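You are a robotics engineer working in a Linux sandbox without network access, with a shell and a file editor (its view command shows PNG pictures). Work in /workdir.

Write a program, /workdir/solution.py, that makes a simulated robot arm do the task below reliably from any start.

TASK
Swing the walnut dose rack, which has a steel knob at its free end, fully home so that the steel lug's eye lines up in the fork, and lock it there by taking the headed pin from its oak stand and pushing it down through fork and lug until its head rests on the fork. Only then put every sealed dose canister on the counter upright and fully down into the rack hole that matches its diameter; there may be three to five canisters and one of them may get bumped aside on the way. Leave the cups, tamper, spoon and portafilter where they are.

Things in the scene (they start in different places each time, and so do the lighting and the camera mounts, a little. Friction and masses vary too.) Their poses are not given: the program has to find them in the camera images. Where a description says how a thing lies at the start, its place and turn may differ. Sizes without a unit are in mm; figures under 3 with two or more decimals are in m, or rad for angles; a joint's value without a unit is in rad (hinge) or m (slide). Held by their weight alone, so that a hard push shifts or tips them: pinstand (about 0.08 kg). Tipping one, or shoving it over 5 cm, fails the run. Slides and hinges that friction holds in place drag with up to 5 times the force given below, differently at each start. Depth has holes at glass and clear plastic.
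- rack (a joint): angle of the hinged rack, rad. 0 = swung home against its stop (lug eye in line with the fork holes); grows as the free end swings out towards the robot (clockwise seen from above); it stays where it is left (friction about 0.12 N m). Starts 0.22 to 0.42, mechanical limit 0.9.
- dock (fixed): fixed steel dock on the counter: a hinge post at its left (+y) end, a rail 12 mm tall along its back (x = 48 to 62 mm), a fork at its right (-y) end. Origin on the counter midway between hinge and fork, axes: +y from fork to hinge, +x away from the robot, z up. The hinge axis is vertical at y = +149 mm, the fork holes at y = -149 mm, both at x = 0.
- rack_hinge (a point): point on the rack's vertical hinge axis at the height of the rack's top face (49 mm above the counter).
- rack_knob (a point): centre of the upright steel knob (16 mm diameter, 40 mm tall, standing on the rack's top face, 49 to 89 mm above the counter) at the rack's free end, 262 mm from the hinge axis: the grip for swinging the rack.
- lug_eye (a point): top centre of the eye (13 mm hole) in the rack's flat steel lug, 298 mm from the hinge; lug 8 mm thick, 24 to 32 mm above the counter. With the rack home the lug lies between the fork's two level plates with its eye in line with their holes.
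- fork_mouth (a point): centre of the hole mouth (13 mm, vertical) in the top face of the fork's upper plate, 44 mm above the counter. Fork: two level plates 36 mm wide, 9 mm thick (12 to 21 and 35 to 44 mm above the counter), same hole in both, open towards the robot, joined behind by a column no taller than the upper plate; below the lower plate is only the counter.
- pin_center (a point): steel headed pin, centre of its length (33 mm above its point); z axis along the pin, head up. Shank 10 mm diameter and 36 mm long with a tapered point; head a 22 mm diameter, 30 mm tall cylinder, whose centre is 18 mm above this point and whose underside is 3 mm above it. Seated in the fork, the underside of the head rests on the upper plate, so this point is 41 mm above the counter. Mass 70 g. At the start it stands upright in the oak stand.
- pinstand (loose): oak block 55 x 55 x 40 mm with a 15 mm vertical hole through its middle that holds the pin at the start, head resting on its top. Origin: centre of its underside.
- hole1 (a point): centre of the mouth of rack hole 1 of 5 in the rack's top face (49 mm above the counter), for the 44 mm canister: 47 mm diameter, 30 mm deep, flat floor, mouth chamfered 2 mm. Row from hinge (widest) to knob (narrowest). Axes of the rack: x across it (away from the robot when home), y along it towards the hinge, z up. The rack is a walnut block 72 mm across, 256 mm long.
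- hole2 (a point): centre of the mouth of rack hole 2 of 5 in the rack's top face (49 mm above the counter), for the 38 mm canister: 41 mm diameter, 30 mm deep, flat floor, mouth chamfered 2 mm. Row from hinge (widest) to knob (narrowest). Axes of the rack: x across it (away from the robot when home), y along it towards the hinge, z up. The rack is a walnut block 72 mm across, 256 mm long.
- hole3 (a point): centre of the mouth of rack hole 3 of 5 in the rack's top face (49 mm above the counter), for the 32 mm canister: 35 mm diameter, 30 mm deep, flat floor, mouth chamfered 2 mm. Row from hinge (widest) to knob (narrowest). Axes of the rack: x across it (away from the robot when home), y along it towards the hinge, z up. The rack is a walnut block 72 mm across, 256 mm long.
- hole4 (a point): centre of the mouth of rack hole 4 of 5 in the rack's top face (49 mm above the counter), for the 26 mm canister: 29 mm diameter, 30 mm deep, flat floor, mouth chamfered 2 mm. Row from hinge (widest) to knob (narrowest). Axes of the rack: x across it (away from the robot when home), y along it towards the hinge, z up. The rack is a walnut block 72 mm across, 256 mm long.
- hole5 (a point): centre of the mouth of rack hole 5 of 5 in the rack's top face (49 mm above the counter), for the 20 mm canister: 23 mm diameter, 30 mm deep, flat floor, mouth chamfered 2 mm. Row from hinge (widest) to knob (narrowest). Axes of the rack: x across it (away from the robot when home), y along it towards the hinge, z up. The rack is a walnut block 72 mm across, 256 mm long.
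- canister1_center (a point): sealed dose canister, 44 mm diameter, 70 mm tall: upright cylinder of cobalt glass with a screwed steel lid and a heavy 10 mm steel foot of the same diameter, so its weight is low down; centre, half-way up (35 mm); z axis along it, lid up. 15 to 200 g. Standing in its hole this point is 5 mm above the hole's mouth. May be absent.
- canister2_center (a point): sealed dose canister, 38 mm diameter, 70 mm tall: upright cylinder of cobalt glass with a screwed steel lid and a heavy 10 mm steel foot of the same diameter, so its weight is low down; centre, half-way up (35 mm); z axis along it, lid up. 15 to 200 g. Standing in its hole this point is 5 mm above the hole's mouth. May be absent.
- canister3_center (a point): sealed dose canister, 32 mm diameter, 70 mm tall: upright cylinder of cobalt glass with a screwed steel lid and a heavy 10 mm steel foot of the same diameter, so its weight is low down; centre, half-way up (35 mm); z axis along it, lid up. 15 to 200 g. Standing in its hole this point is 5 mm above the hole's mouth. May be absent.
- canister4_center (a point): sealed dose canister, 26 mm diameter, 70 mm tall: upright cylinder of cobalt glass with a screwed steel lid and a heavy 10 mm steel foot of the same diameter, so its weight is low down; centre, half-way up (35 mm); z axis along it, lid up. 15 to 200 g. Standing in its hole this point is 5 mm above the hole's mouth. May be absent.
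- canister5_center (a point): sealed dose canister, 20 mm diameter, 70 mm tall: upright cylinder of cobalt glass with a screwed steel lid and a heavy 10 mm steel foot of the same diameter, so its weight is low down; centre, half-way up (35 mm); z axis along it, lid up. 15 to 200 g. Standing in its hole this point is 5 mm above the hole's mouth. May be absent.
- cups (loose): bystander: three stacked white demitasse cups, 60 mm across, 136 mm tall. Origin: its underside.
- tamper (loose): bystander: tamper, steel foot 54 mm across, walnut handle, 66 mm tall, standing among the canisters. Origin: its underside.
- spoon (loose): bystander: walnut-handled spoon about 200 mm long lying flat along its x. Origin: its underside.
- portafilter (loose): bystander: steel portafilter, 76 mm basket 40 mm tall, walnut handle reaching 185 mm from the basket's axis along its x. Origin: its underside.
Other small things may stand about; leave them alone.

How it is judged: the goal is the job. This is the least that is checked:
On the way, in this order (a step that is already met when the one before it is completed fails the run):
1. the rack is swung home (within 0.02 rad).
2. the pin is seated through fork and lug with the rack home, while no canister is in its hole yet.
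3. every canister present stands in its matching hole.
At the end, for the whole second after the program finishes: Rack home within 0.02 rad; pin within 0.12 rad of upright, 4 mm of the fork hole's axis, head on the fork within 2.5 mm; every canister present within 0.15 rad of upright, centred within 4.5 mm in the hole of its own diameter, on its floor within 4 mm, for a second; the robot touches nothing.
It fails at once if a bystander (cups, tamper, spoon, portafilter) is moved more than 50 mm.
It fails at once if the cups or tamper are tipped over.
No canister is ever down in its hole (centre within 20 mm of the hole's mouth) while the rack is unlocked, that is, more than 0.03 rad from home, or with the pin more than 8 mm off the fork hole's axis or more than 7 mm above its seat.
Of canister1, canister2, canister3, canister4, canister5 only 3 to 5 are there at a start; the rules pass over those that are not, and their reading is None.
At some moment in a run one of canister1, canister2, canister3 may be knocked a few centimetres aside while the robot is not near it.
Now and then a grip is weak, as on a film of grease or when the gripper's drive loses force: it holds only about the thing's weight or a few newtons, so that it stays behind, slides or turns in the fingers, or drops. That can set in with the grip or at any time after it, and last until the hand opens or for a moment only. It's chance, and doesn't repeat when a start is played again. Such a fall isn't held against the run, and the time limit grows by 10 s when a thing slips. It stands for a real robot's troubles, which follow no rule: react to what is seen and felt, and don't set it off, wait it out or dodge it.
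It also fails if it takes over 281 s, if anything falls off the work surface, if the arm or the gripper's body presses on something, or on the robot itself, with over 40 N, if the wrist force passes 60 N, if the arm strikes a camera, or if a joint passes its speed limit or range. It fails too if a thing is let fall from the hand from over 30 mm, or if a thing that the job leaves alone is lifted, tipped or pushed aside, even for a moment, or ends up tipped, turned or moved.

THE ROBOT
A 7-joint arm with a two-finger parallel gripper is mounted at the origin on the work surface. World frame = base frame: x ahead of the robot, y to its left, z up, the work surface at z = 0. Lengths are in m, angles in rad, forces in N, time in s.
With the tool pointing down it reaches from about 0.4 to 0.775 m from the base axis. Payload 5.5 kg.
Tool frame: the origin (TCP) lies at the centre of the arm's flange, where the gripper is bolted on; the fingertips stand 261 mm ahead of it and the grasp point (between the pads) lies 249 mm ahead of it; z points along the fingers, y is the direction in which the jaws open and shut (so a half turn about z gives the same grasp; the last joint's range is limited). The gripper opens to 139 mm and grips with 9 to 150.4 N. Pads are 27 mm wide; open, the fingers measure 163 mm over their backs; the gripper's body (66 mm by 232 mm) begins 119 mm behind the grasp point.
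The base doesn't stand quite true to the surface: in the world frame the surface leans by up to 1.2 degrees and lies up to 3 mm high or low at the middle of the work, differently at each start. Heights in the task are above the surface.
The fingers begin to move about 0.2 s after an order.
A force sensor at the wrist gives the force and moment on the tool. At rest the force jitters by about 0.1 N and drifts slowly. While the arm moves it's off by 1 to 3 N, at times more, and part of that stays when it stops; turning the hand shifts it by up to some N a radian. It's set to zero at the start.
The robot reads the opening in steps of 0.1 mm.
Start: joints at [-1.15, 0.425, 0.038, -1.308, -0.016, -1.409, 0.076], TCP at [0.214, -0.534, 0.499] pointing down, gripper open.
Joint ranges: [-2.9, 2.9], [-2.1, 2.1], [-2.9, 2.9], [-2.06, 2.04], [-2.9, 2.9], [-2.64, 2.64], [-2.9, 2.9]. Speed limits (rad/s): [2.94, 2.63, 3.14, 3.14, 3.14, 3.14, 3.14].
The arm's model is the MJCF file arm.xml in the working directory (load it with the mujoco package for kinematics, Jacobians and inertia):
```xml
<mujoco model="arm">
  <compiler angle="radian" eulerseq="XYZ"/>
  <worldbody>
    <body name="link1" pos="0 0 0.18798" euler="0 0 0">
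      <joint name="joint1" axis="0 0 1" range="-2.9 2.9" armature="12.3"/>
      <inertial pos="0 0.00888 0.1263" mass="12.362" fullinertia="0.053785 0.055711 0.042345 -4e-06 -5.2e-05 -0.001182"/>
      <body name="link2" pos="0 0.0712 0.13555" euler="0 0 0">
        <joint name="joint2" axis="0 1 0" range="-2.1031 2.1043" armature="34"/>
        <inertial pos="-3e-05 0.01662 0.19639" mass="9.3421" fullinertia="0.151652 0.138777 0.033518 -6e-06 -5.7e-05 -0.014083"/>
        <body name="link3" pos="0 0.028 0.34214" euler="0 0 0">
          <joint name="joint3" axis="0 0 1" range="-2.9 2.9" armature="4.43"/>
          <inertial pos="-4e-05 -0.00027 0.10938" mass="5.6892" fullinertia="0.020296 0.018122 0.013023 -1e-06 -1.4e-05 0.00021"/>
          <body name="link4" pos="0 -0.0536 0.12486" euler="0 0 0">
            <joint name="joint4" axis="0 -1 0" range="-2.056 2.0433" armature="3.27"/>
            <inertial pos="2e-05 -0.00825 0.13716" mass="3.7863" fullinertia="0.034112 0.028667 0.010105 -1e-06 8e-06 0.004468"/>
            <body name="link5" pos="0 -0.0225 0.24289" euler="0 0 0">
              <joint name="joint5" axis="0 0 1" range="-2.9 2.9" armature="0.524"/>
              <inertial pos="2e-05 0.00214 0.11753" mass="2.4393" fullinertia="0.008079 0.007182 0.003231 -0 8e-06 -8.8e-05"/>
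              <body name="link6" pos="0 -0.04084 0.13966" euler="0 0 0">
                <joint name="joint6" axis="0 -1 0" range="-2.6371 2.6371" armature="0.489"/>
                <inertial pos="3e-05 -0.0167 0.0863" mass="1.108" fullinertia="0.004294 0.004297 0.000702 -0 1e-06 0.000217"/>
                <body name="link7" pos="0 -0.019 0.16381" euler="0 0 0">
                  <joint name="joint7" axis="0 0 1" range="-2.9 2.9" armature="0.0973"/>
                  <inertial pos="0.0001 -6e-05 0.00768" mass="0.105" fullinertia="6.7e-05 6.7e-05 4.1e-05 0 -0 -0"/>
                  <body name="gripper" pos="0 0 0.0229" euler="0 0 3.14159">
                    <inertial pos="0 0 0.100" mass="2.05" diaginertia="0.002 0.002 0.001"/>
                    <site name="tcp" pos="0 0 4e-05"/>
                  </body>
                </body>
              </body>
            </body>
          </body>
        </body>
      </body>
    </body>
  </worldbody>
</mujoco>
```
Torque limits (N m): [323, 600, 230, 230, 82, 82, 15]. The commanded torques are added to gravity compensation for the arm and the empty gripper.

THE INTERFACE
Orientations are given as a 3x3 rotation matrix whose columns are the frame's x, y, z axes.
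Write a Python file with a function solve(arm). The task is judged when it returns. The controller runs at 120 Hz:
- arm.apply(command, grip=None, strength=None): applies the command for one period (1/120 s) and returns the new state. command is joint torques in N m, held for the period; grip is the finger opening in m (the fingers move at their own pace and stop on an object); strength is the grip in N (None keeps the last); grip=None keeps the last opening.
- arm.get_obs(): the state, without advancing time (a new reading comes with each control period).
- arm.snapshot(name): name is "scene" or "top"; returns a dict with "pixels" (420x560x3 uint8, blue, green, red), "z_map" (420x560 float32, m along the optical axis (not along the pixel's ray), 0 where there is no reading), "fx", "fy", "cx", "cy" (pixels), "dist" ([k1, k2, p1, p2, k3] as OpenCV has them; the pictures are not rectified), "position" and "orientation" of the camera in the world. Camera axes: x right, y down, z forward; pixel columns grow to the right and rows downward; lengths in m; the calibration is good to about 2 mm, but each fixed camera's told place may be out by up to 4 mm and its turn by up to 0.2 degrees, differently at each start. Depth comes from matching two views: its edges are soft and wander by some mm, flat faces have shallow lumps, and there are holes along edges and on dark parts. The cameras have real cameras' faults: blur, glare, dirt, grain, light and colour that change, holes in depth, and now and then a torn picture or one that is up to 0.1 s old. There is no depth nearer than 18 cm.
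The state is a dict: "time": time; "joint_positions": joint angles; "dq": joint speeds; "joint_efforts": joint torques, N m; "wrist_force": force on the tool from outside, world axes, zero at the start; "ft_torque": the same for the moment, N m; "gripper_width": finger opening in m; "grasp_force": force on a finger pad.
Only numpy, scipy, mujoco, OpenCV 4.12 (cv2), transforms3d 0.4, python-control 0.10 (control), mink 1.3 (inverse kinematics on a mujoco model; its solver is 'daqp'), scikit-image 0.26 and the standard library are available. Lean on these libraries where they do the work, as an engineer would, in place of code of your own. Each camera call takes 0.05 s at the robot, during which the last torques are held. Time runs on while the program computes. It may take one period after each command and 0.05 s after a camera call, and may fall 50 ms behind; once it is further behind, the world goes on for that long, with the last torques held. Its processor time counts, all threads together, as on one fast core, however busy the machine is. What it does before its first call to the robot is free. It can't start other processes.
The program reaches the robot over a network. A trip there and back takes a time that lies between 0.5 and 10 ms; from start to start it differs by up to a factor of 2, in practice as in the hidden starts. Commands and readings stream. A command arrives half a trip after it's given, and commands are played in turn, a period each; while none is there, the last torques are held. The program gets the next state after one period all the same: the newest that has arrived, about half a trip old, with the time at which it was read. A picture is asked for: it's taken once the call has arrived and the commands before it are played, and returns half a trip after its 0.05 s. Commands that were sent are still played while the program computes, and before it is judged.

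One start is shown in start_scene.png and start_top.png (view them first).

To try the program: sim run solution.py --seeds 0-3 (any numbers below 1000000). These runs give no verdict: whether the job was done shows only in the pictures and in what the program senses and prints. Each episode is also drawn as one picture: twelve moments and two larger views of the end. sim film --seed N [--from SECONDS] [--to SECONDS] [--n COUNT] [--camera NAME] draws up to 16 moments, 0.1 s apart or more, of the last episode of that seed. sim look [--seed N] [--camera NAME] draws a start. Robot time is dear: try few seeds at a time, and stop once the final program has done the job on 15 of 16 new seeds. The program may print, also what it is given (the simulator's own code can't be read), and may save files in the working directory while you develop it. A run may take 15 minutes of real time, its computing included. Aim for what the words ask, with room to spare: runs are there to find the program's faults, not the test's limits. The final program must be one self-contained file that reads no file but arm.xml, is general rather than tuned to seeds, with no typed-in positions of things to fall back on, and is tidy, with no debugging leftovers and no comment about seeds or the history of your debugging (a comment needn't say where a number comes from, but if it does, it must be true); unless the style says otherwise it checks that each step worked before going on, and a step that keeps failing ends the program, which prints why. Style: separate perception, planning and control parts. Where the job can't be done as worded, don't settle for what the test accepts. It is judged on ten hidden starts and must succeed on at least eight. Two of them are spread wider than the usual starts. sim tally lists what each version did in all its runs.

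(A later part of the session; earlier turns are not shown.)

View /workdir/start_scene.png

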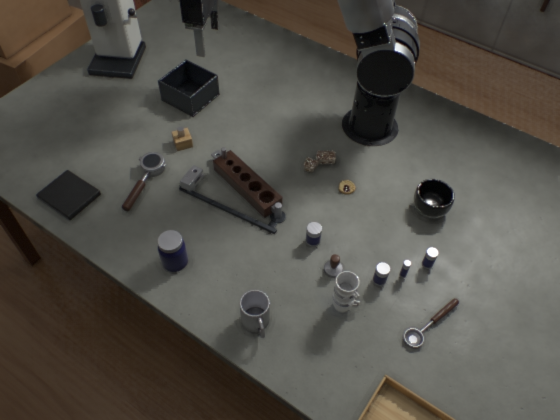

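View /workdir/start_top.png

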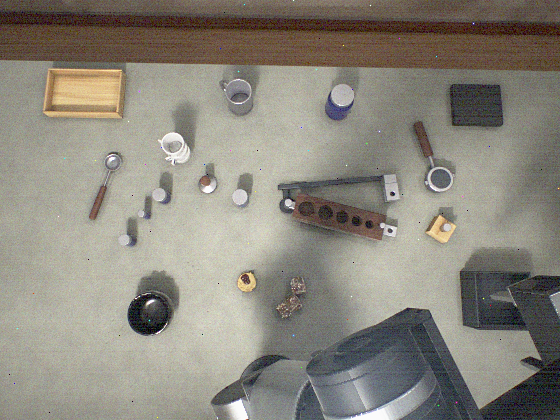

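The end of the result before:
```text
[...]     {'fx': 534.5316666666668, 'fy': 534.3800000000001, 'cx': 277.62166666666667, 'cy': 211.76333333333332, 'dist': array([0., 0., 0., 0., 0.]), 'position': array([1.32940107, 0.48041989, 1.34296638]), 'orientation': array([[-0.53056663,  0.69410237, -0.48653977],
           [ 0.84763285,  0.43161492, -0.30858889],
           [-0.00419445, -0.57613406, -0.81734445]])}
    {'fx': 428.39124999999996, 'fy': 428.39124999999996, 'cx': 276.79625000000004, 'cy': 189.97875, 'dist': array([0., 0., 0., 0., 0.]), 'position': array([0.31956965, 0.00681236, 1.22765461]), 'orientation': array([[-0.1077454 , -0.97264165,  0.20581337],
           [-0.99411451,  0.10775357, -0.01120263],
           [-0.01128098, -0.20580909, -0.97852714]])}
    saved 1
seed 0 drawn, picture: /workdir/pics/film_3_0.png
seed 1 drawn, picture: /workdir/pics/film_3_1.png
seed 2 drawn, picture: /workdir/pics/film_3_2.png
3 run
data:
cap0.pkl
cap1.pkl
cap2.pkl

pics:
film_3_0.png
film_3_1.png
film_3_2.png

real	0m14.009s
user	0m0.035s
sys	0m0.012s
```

```bash
cd /workdir; cat > dev/v.py <<'E'
import pickle,numpy as np,cv2,sys
def cloud(s,z=None):
    z=s['z_map'] if z is None else z
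    v,u=np.mgrid[:420,:560]
    p=np.stack([(u-s['cx'])/s['fx']*z,(v-s['cy'])/s['fy']*z,z],-1)
    return p@s['orientation'].T+s['position']
if __name__=='__main__':
  for i in range(3):
    d=pickle.load(open(f'data/cap{i}.pkl','rb'))
    rows=[]
    for n,(x0,y0) in (('top',(70,70)),('scene',(80,100))):
        S=d[n]
        im=np.median([s['pixels'] for s in S],0).astype(np.uint8)
        Z=np.array([s['z_map'] for s in S]);Z[Z==0]=np.nan
        z=np.nanmedian(Z,0)
        h=cloud(S[0],z)[...,2]
        hc=cv2.applyColorMap(np.clip((np.nan_to_num(h)+.02)/.12*255,0,255).astype(np.uint8),cv2.COLORMAP_TURBO);hc[np.isnan(h)]=0
        c=lambda a,ip:cv2.resize(a[y0:y0+230,x0:x0+420],None,fx=3.5,fy=3.5,interpolation=ip)
        cv2.imwrite(f'data/v{i}{n}.png',np.vstack([c(im,cv2.INTER_CUBIC),c(hc,cv2.INTER_NEAREST)]))
        print(np.nanmedian(np.nanstd(Z,0)))
E
python dev/v.py 2>/dev/null
```

View /workdir/data/v0top.png

View /workdir/data/v0scene.png

View /workdir/pics/film_3_1.png

```text
0.0026255082
0.004479425
0.0027377666
0.0045273392
0.0027495765
0.004298715
```

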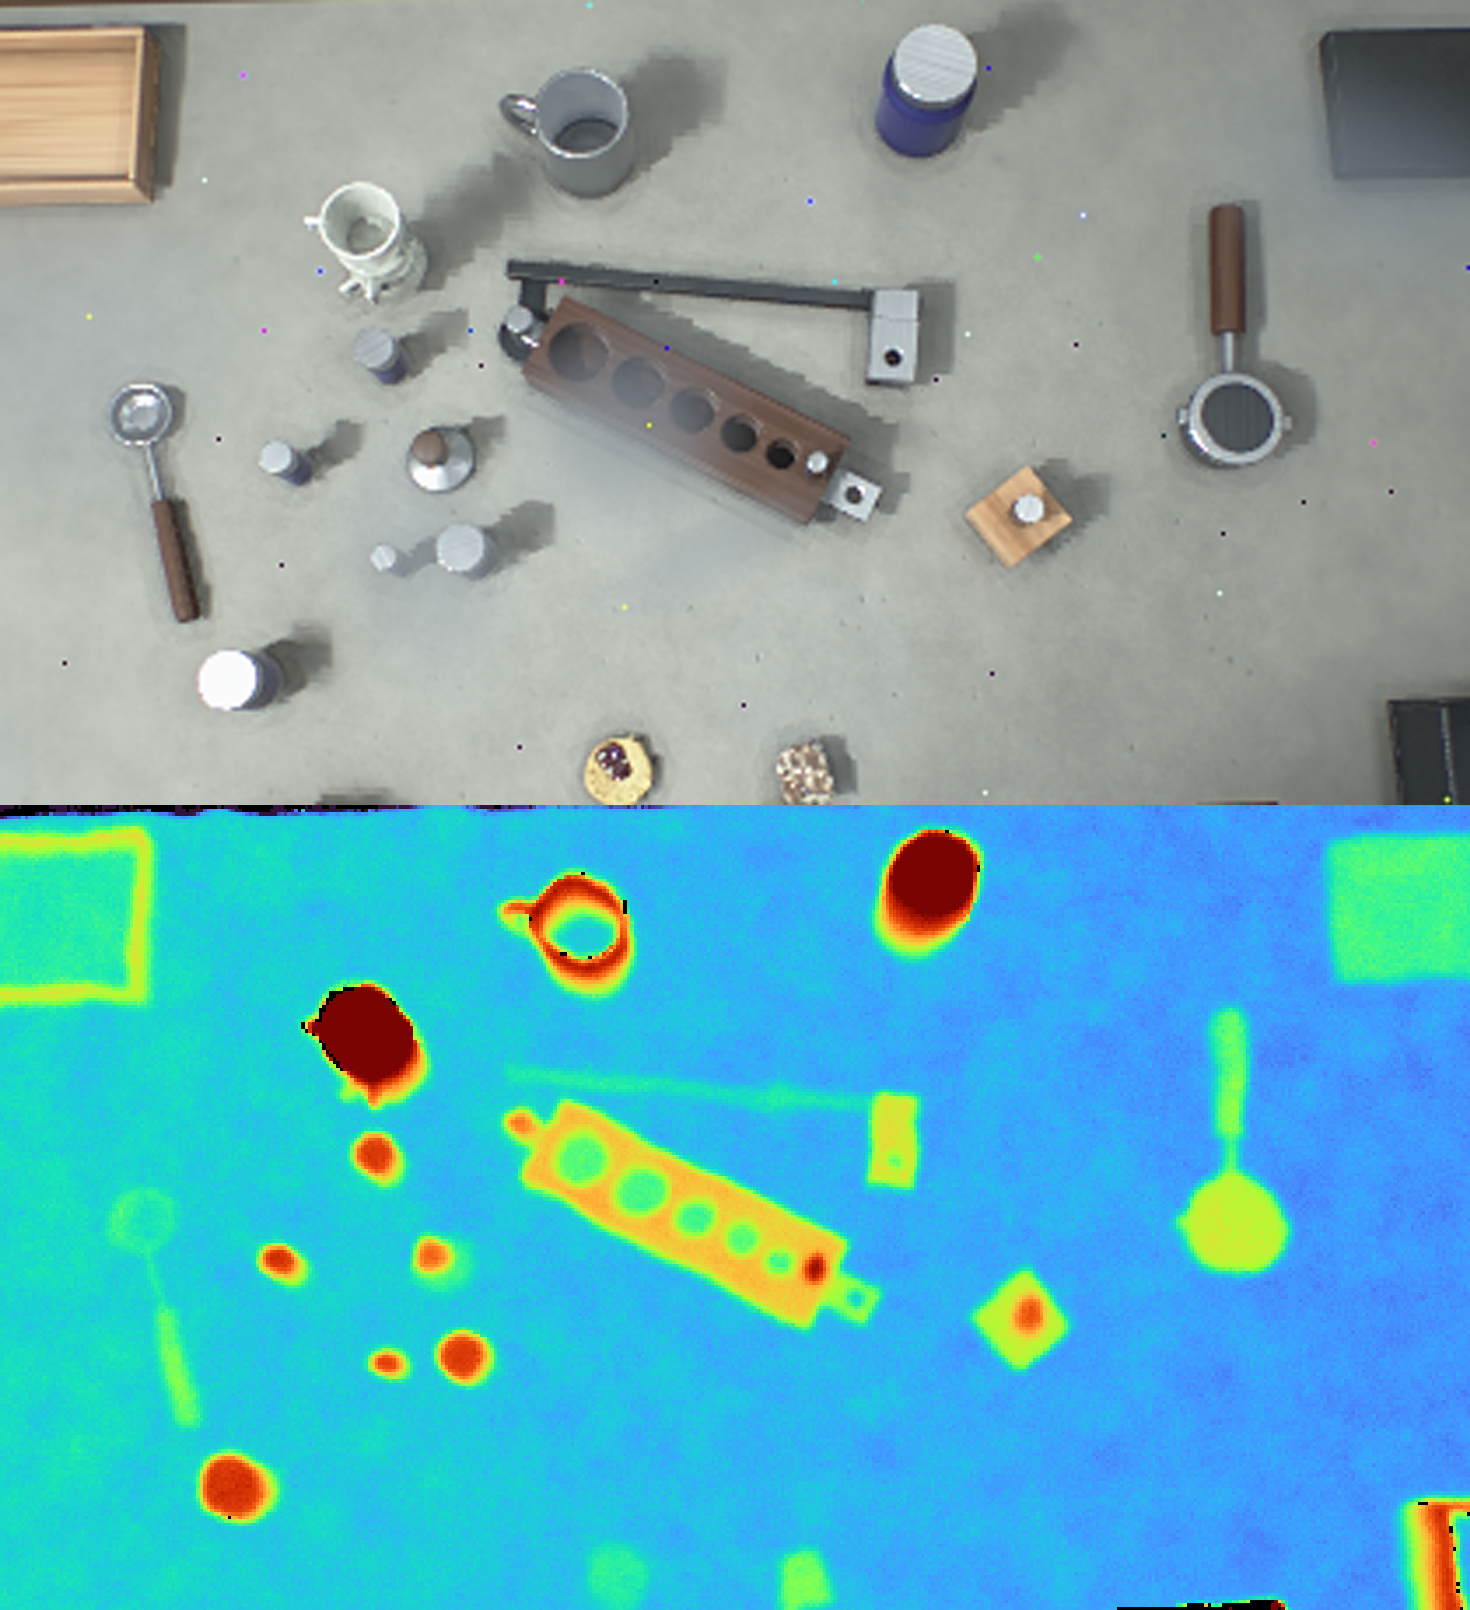

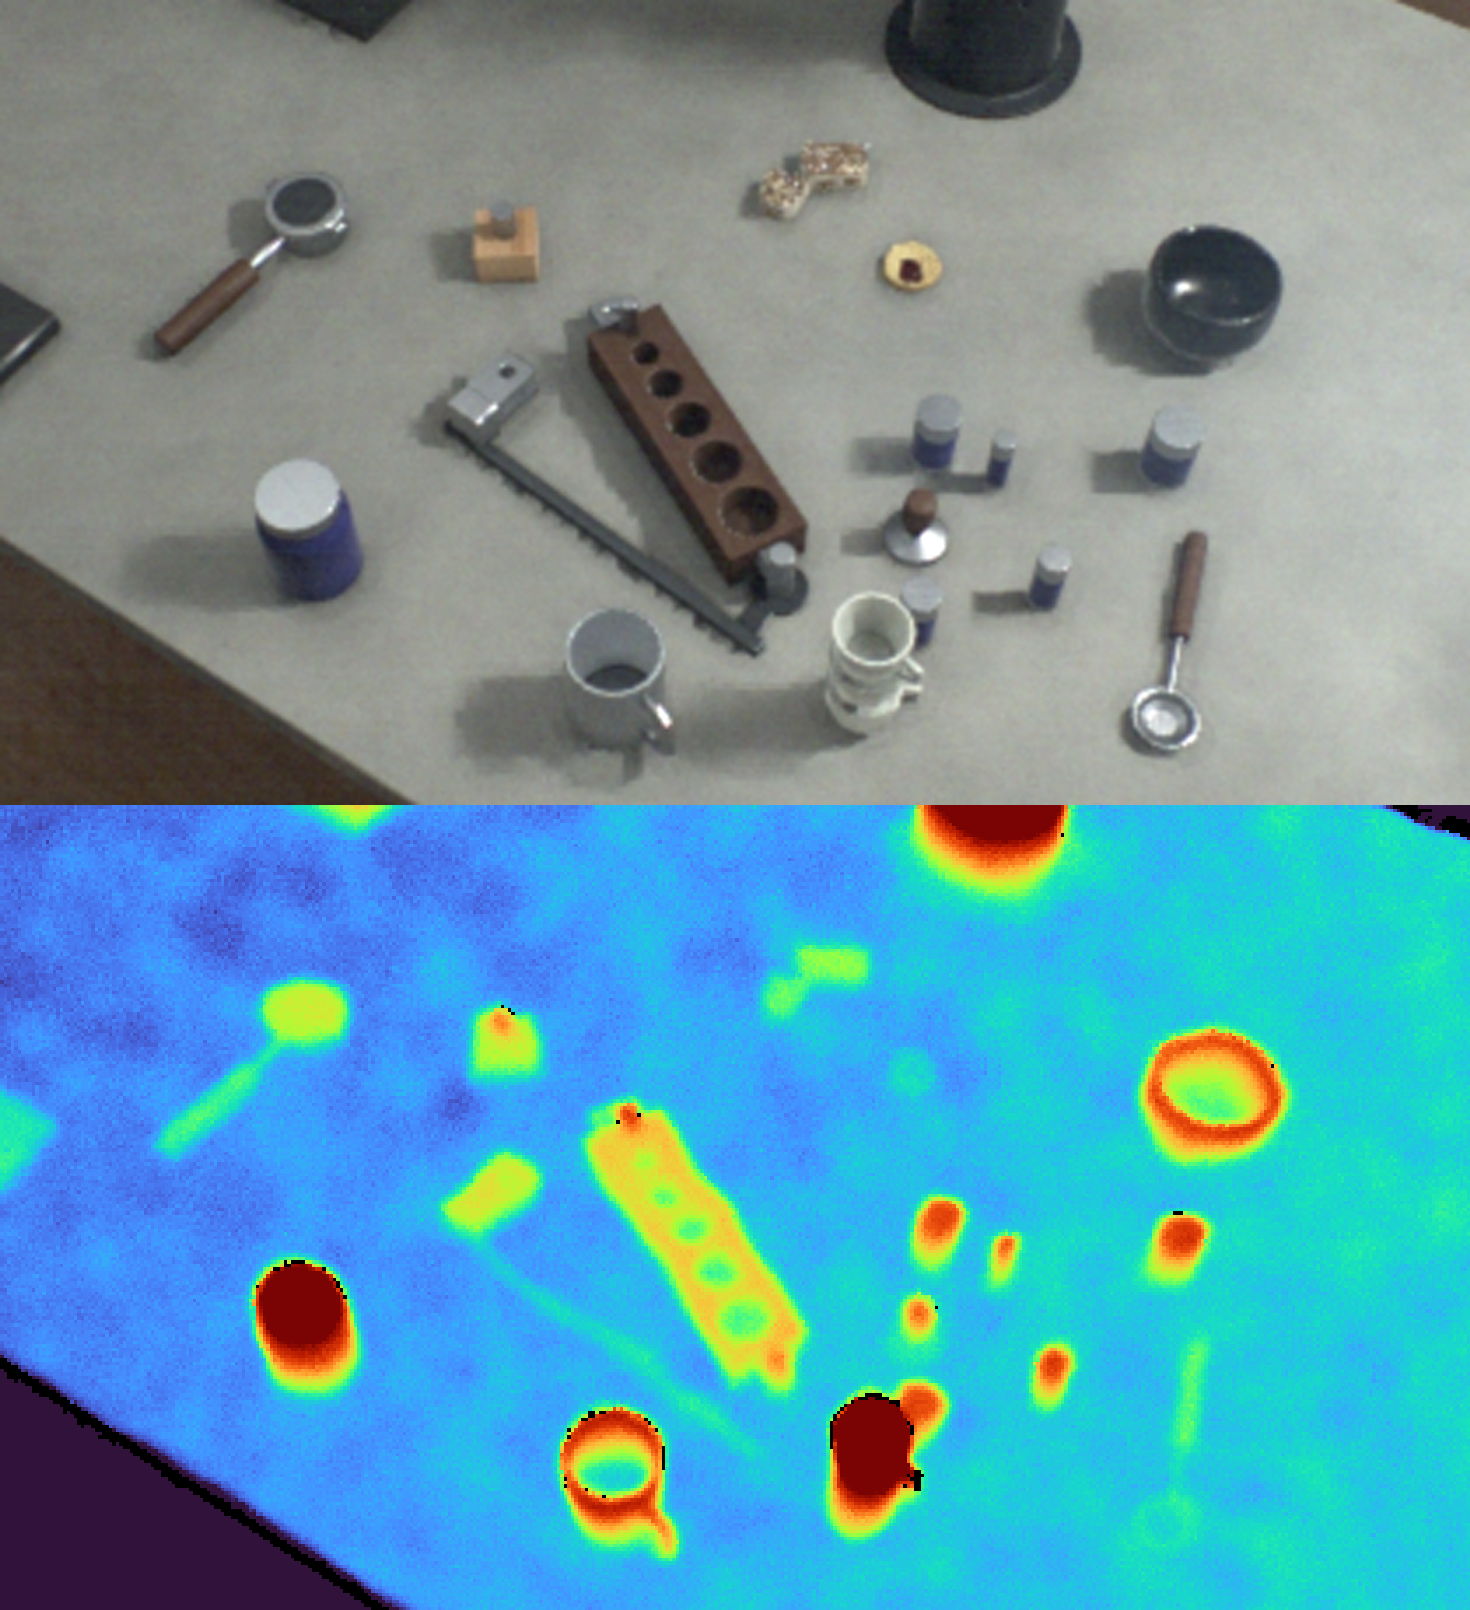

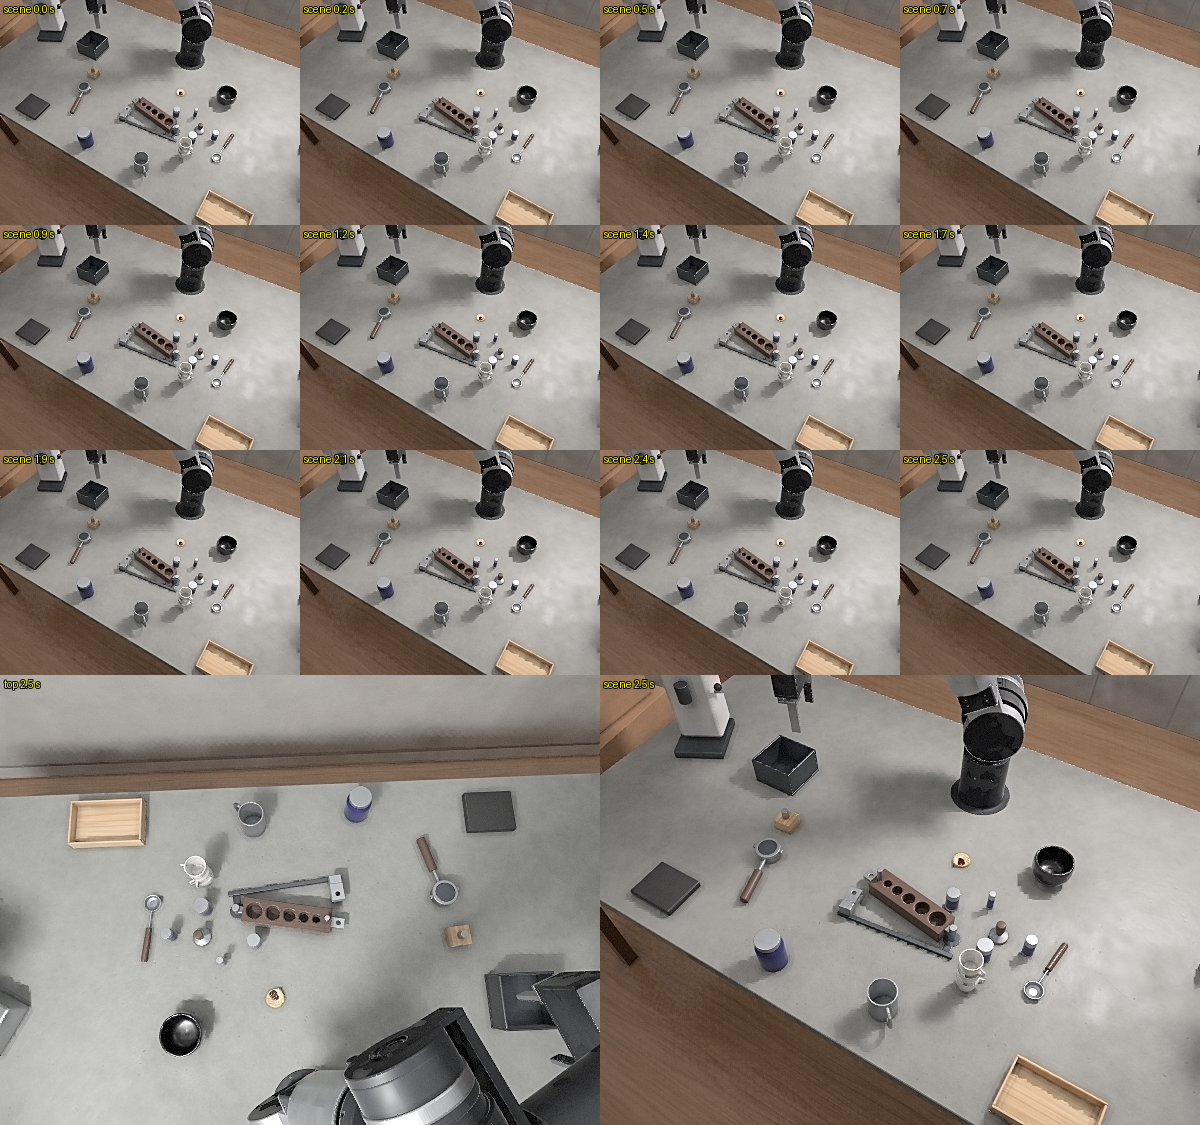

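View /workdir/data/v1top.png

View /workdir/data/v2top.png

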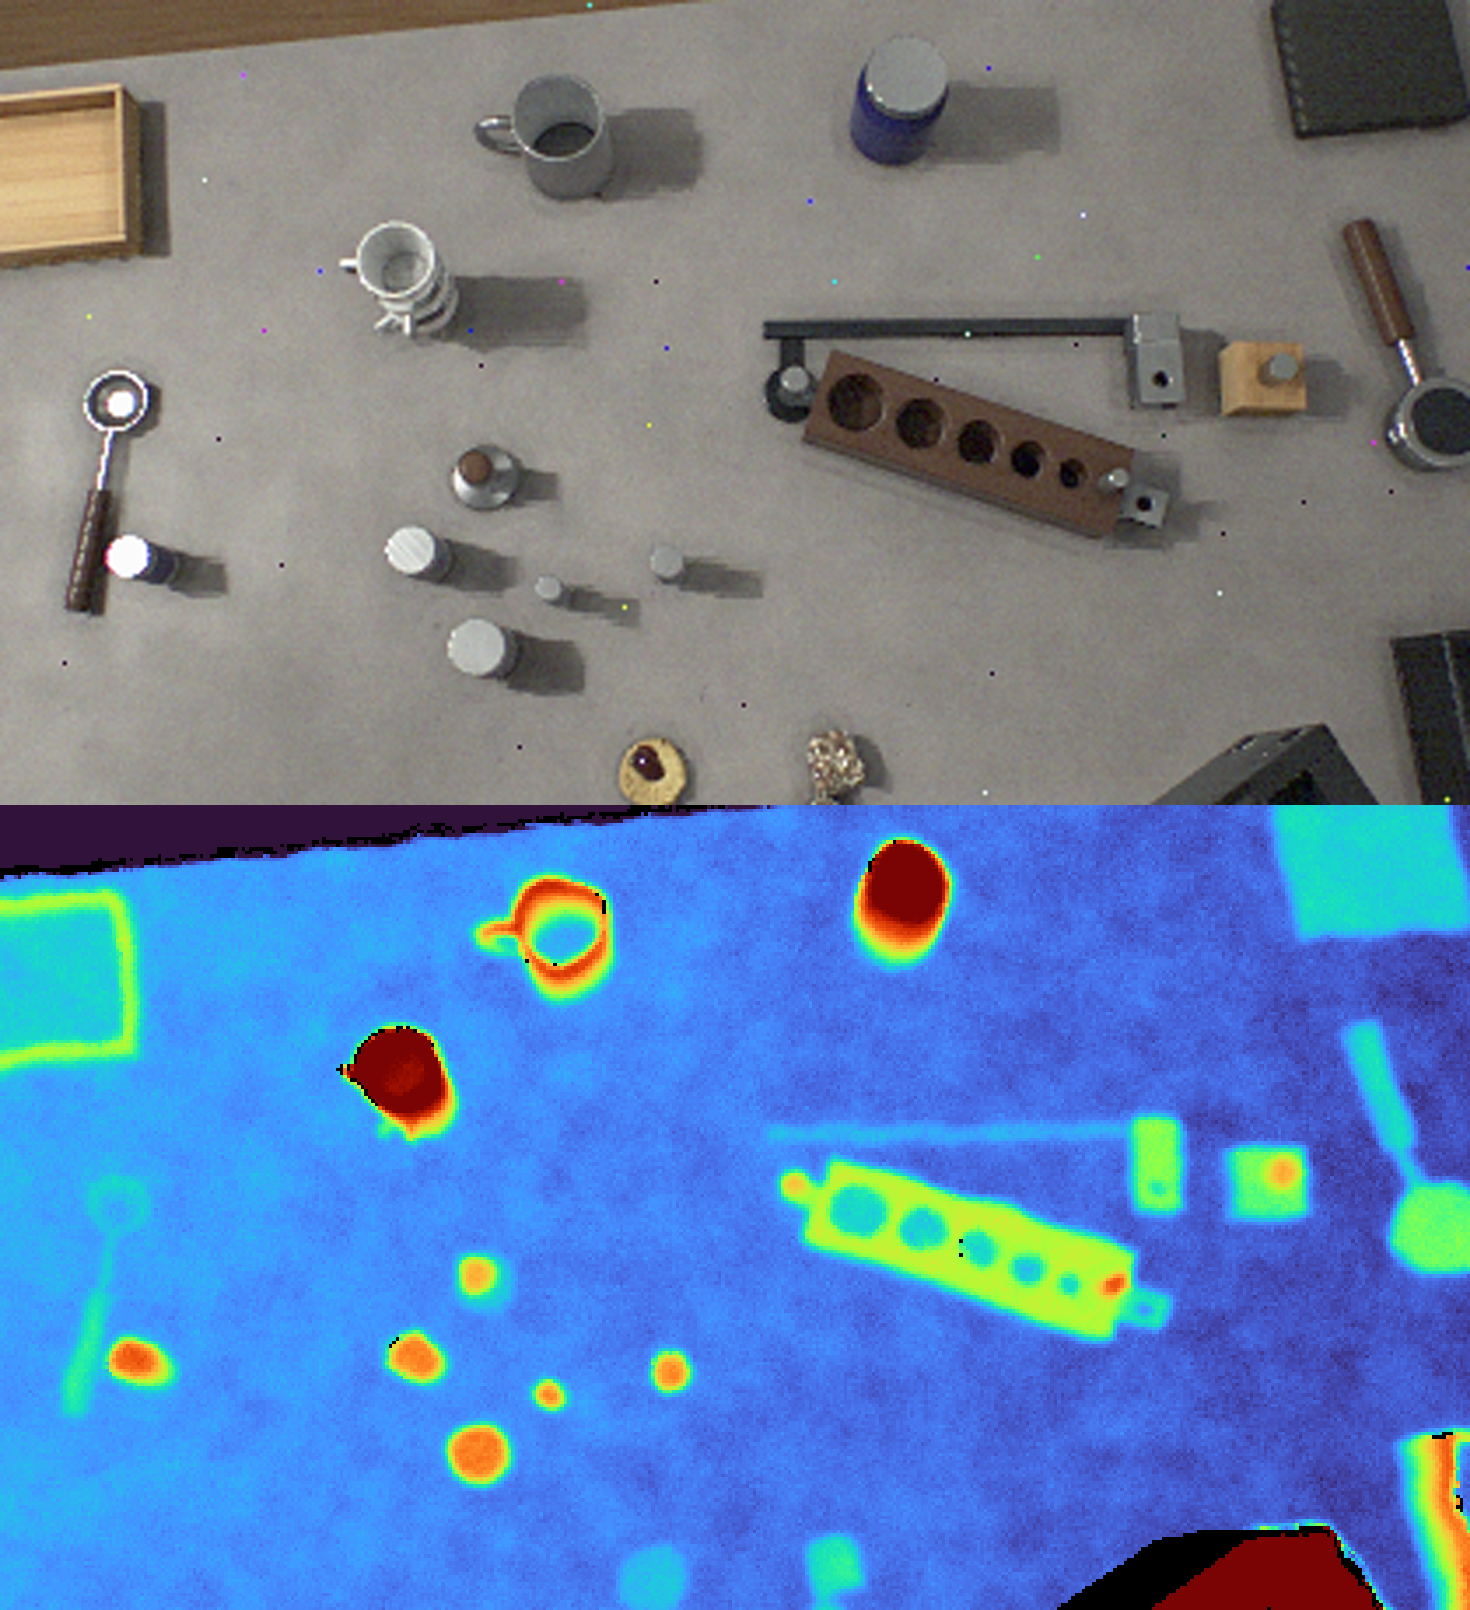

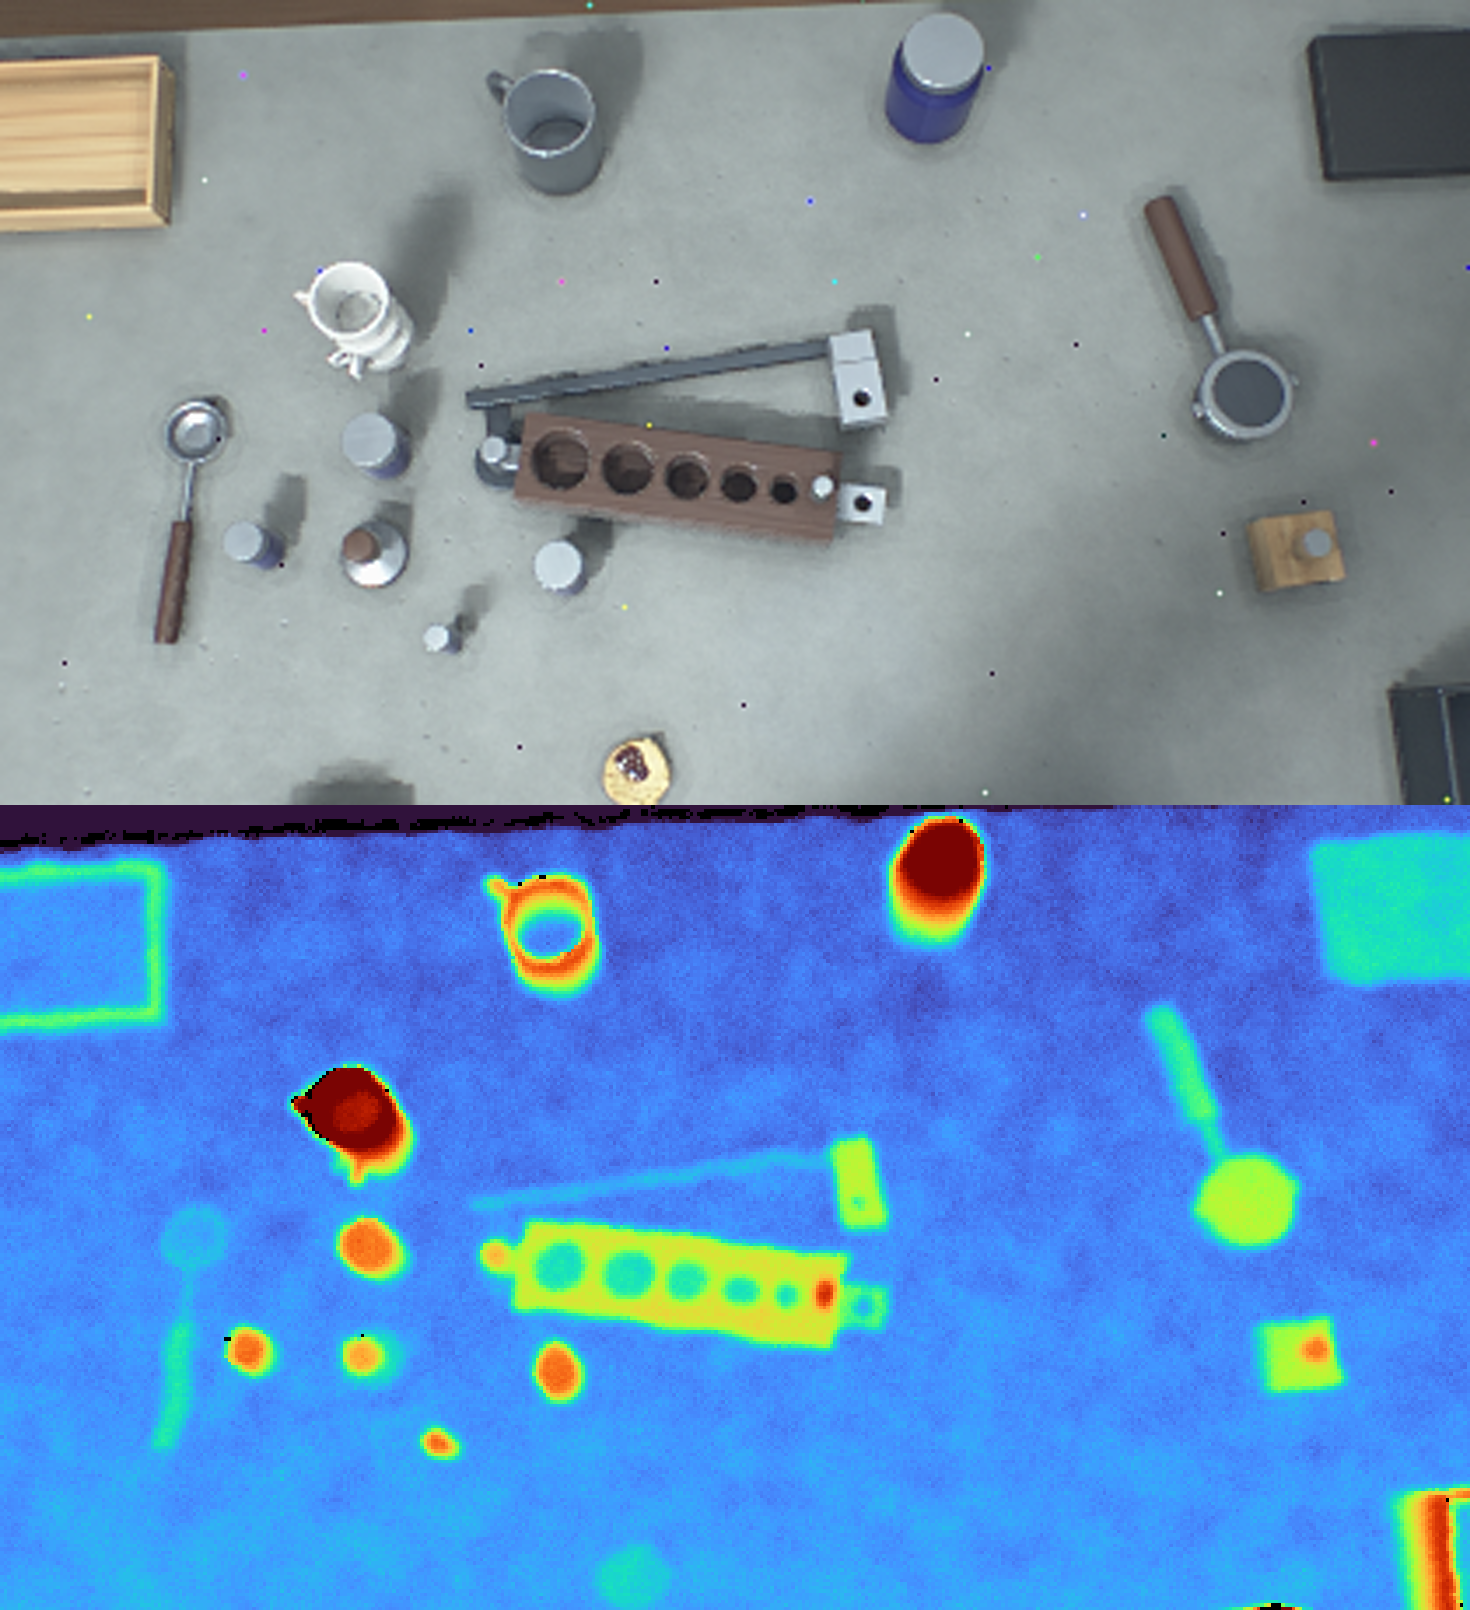

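```bash
cd /workdir; cat > dev/ctl.py <<'E'
import numpy as np, pickle, mujoco, time
from scipy.spatial.transform import Rotation as Rot
m=mujoco.MjModel.from_xml_path('arm.xml');d=mujoco.MjData(m)
def solve(arm):
    o=arm.get_obs(); q=np.array(o['joint_positions']); L=[];pics=[]
    M=np.zeros((7,7))
    def step(qr,vr,ar,g=None,s=None):
        nonlocal o
        d.qpos[:]=o['joint_positions'];d.qvel[:]=vr;mujoco.mj_forward(m,d);mujoco.mj_fullM(m,d,M) if False else None
        a=ar+625*(qr-o['joint_positions'])+40*(vr-o['dq'])
        t=np.zeros(7);mujoco.mj_mulM(m,d,t,a);b=d.qfrc_bias.copy();d.qvel[:]=0;mujoco.mj_forward(m,d);G=d.qfrc_bias.copy();t+=b-G
        L.append(np.r_[o['time'],qr,vr,o['joint_positions'],o['dq'],t,o['joint_efforts']-G,o['wrist_force'],o['ft_torque'],o['gripper_width'],o['grasp_force']])
        o=arm.apply(t,g,s)
    def go(q1,T,g=None,s=None):
        nonlocal q
        for k in range(int(T*120)):
            u=(k+1)/int(T*120);D=q1-q
            step(q+D*(10*u**3-15*u**4+6*u**5),D*(30*u**2-60*u**3+30*u**4)/T,D*(60*u-180*u**2+120*u**3)/T**2,g,s)
        q=q1
    go(q,.3)
    q1=np.array([0.1,.45,0,-1.35,0,-1.34,1.2]);go(q1,2);go(q1,.7)
    pics.append([arm.snapshot('scene'),arm.snapshot('top'),o])
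    go(q1,1.8,0.0,20)
    pics.append([arm.snapshot('scene'),arm.snapshot('top'),o])
    go(q1+.15*np.array([1,-1,1,1,1,1,8]),2,.05);go(q,.3)
    pics.append([arm.snapshot('scene'),arm.snapshot('top'),o])
    go(q1,2);go(q1+.01,1.5);go(q1,1.5)
    t=o['time']
    for k in range(120):o=arm.apply(np.zeros(7))
    print(o['joint_positions']-q1)
    pickle.dump((np.array(L),pics),open('data/ctl.pkl','wb'))
E
sim run dev/ctl.py --seeds 0; cat > dev/p.py <<'E'
import pickle,numpy as np,cv2
import matplotlib;matplotlib.use('Agg');import matplotlib.pyplot as P
L,pics=pickle.load(open('data/ctl.pkl','rb'))
f,a=P.subplots(8,2,figsize=(18,16));t=L[:,0]
for j in range(7):
    a[j,0].plot(t,(L[:,1+j]-L[:,15+j])*1e3);a[j,0].grid();a[j,1].plot(t,L[:,29+j],t,L[:,36+j],lw=.6);a[j,1].grid()
a[7,0].plot(t,L[:,43:46]);a[7,1].plot(t,L[:,49]*100,t,L[:,50]);P.tight_layout();P.savefig('data/p.png',dpi=80)
cv2.imwrite('data/g.png',np.hstack([cv2.resize(p[0]['pixels'][:260,200:400],None,fx=3,fy=3,interpolation=cv2.INTER_CUBIC) for p in pics]))
print(np.unique(np.round(np.diff(t),4),return_counts=True))
E
python dev/p.py
```

```text
seed 0: ran (14.77 s, 0.06 s of it while the program computed)
  peaks (forces smoothed over 0.04 s; joint_speed as a share of its limit): {'wrist_N': 2.26, 'joint_speed': 0.4}
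  printed:
    [0.00038178 0.00048579 0.00050618 0.00105662 0.00181584 0.00297013
     0.00395658]
seed 0 drawn, picture: /workdir/pics/film_4_0.png
1 run
(array([0.0083, 0.0084, 0.1084, 0.1167]), array([967, 481,   1,   2]))
```

View /workdir/data/p.png

View /workdir/data/g.png

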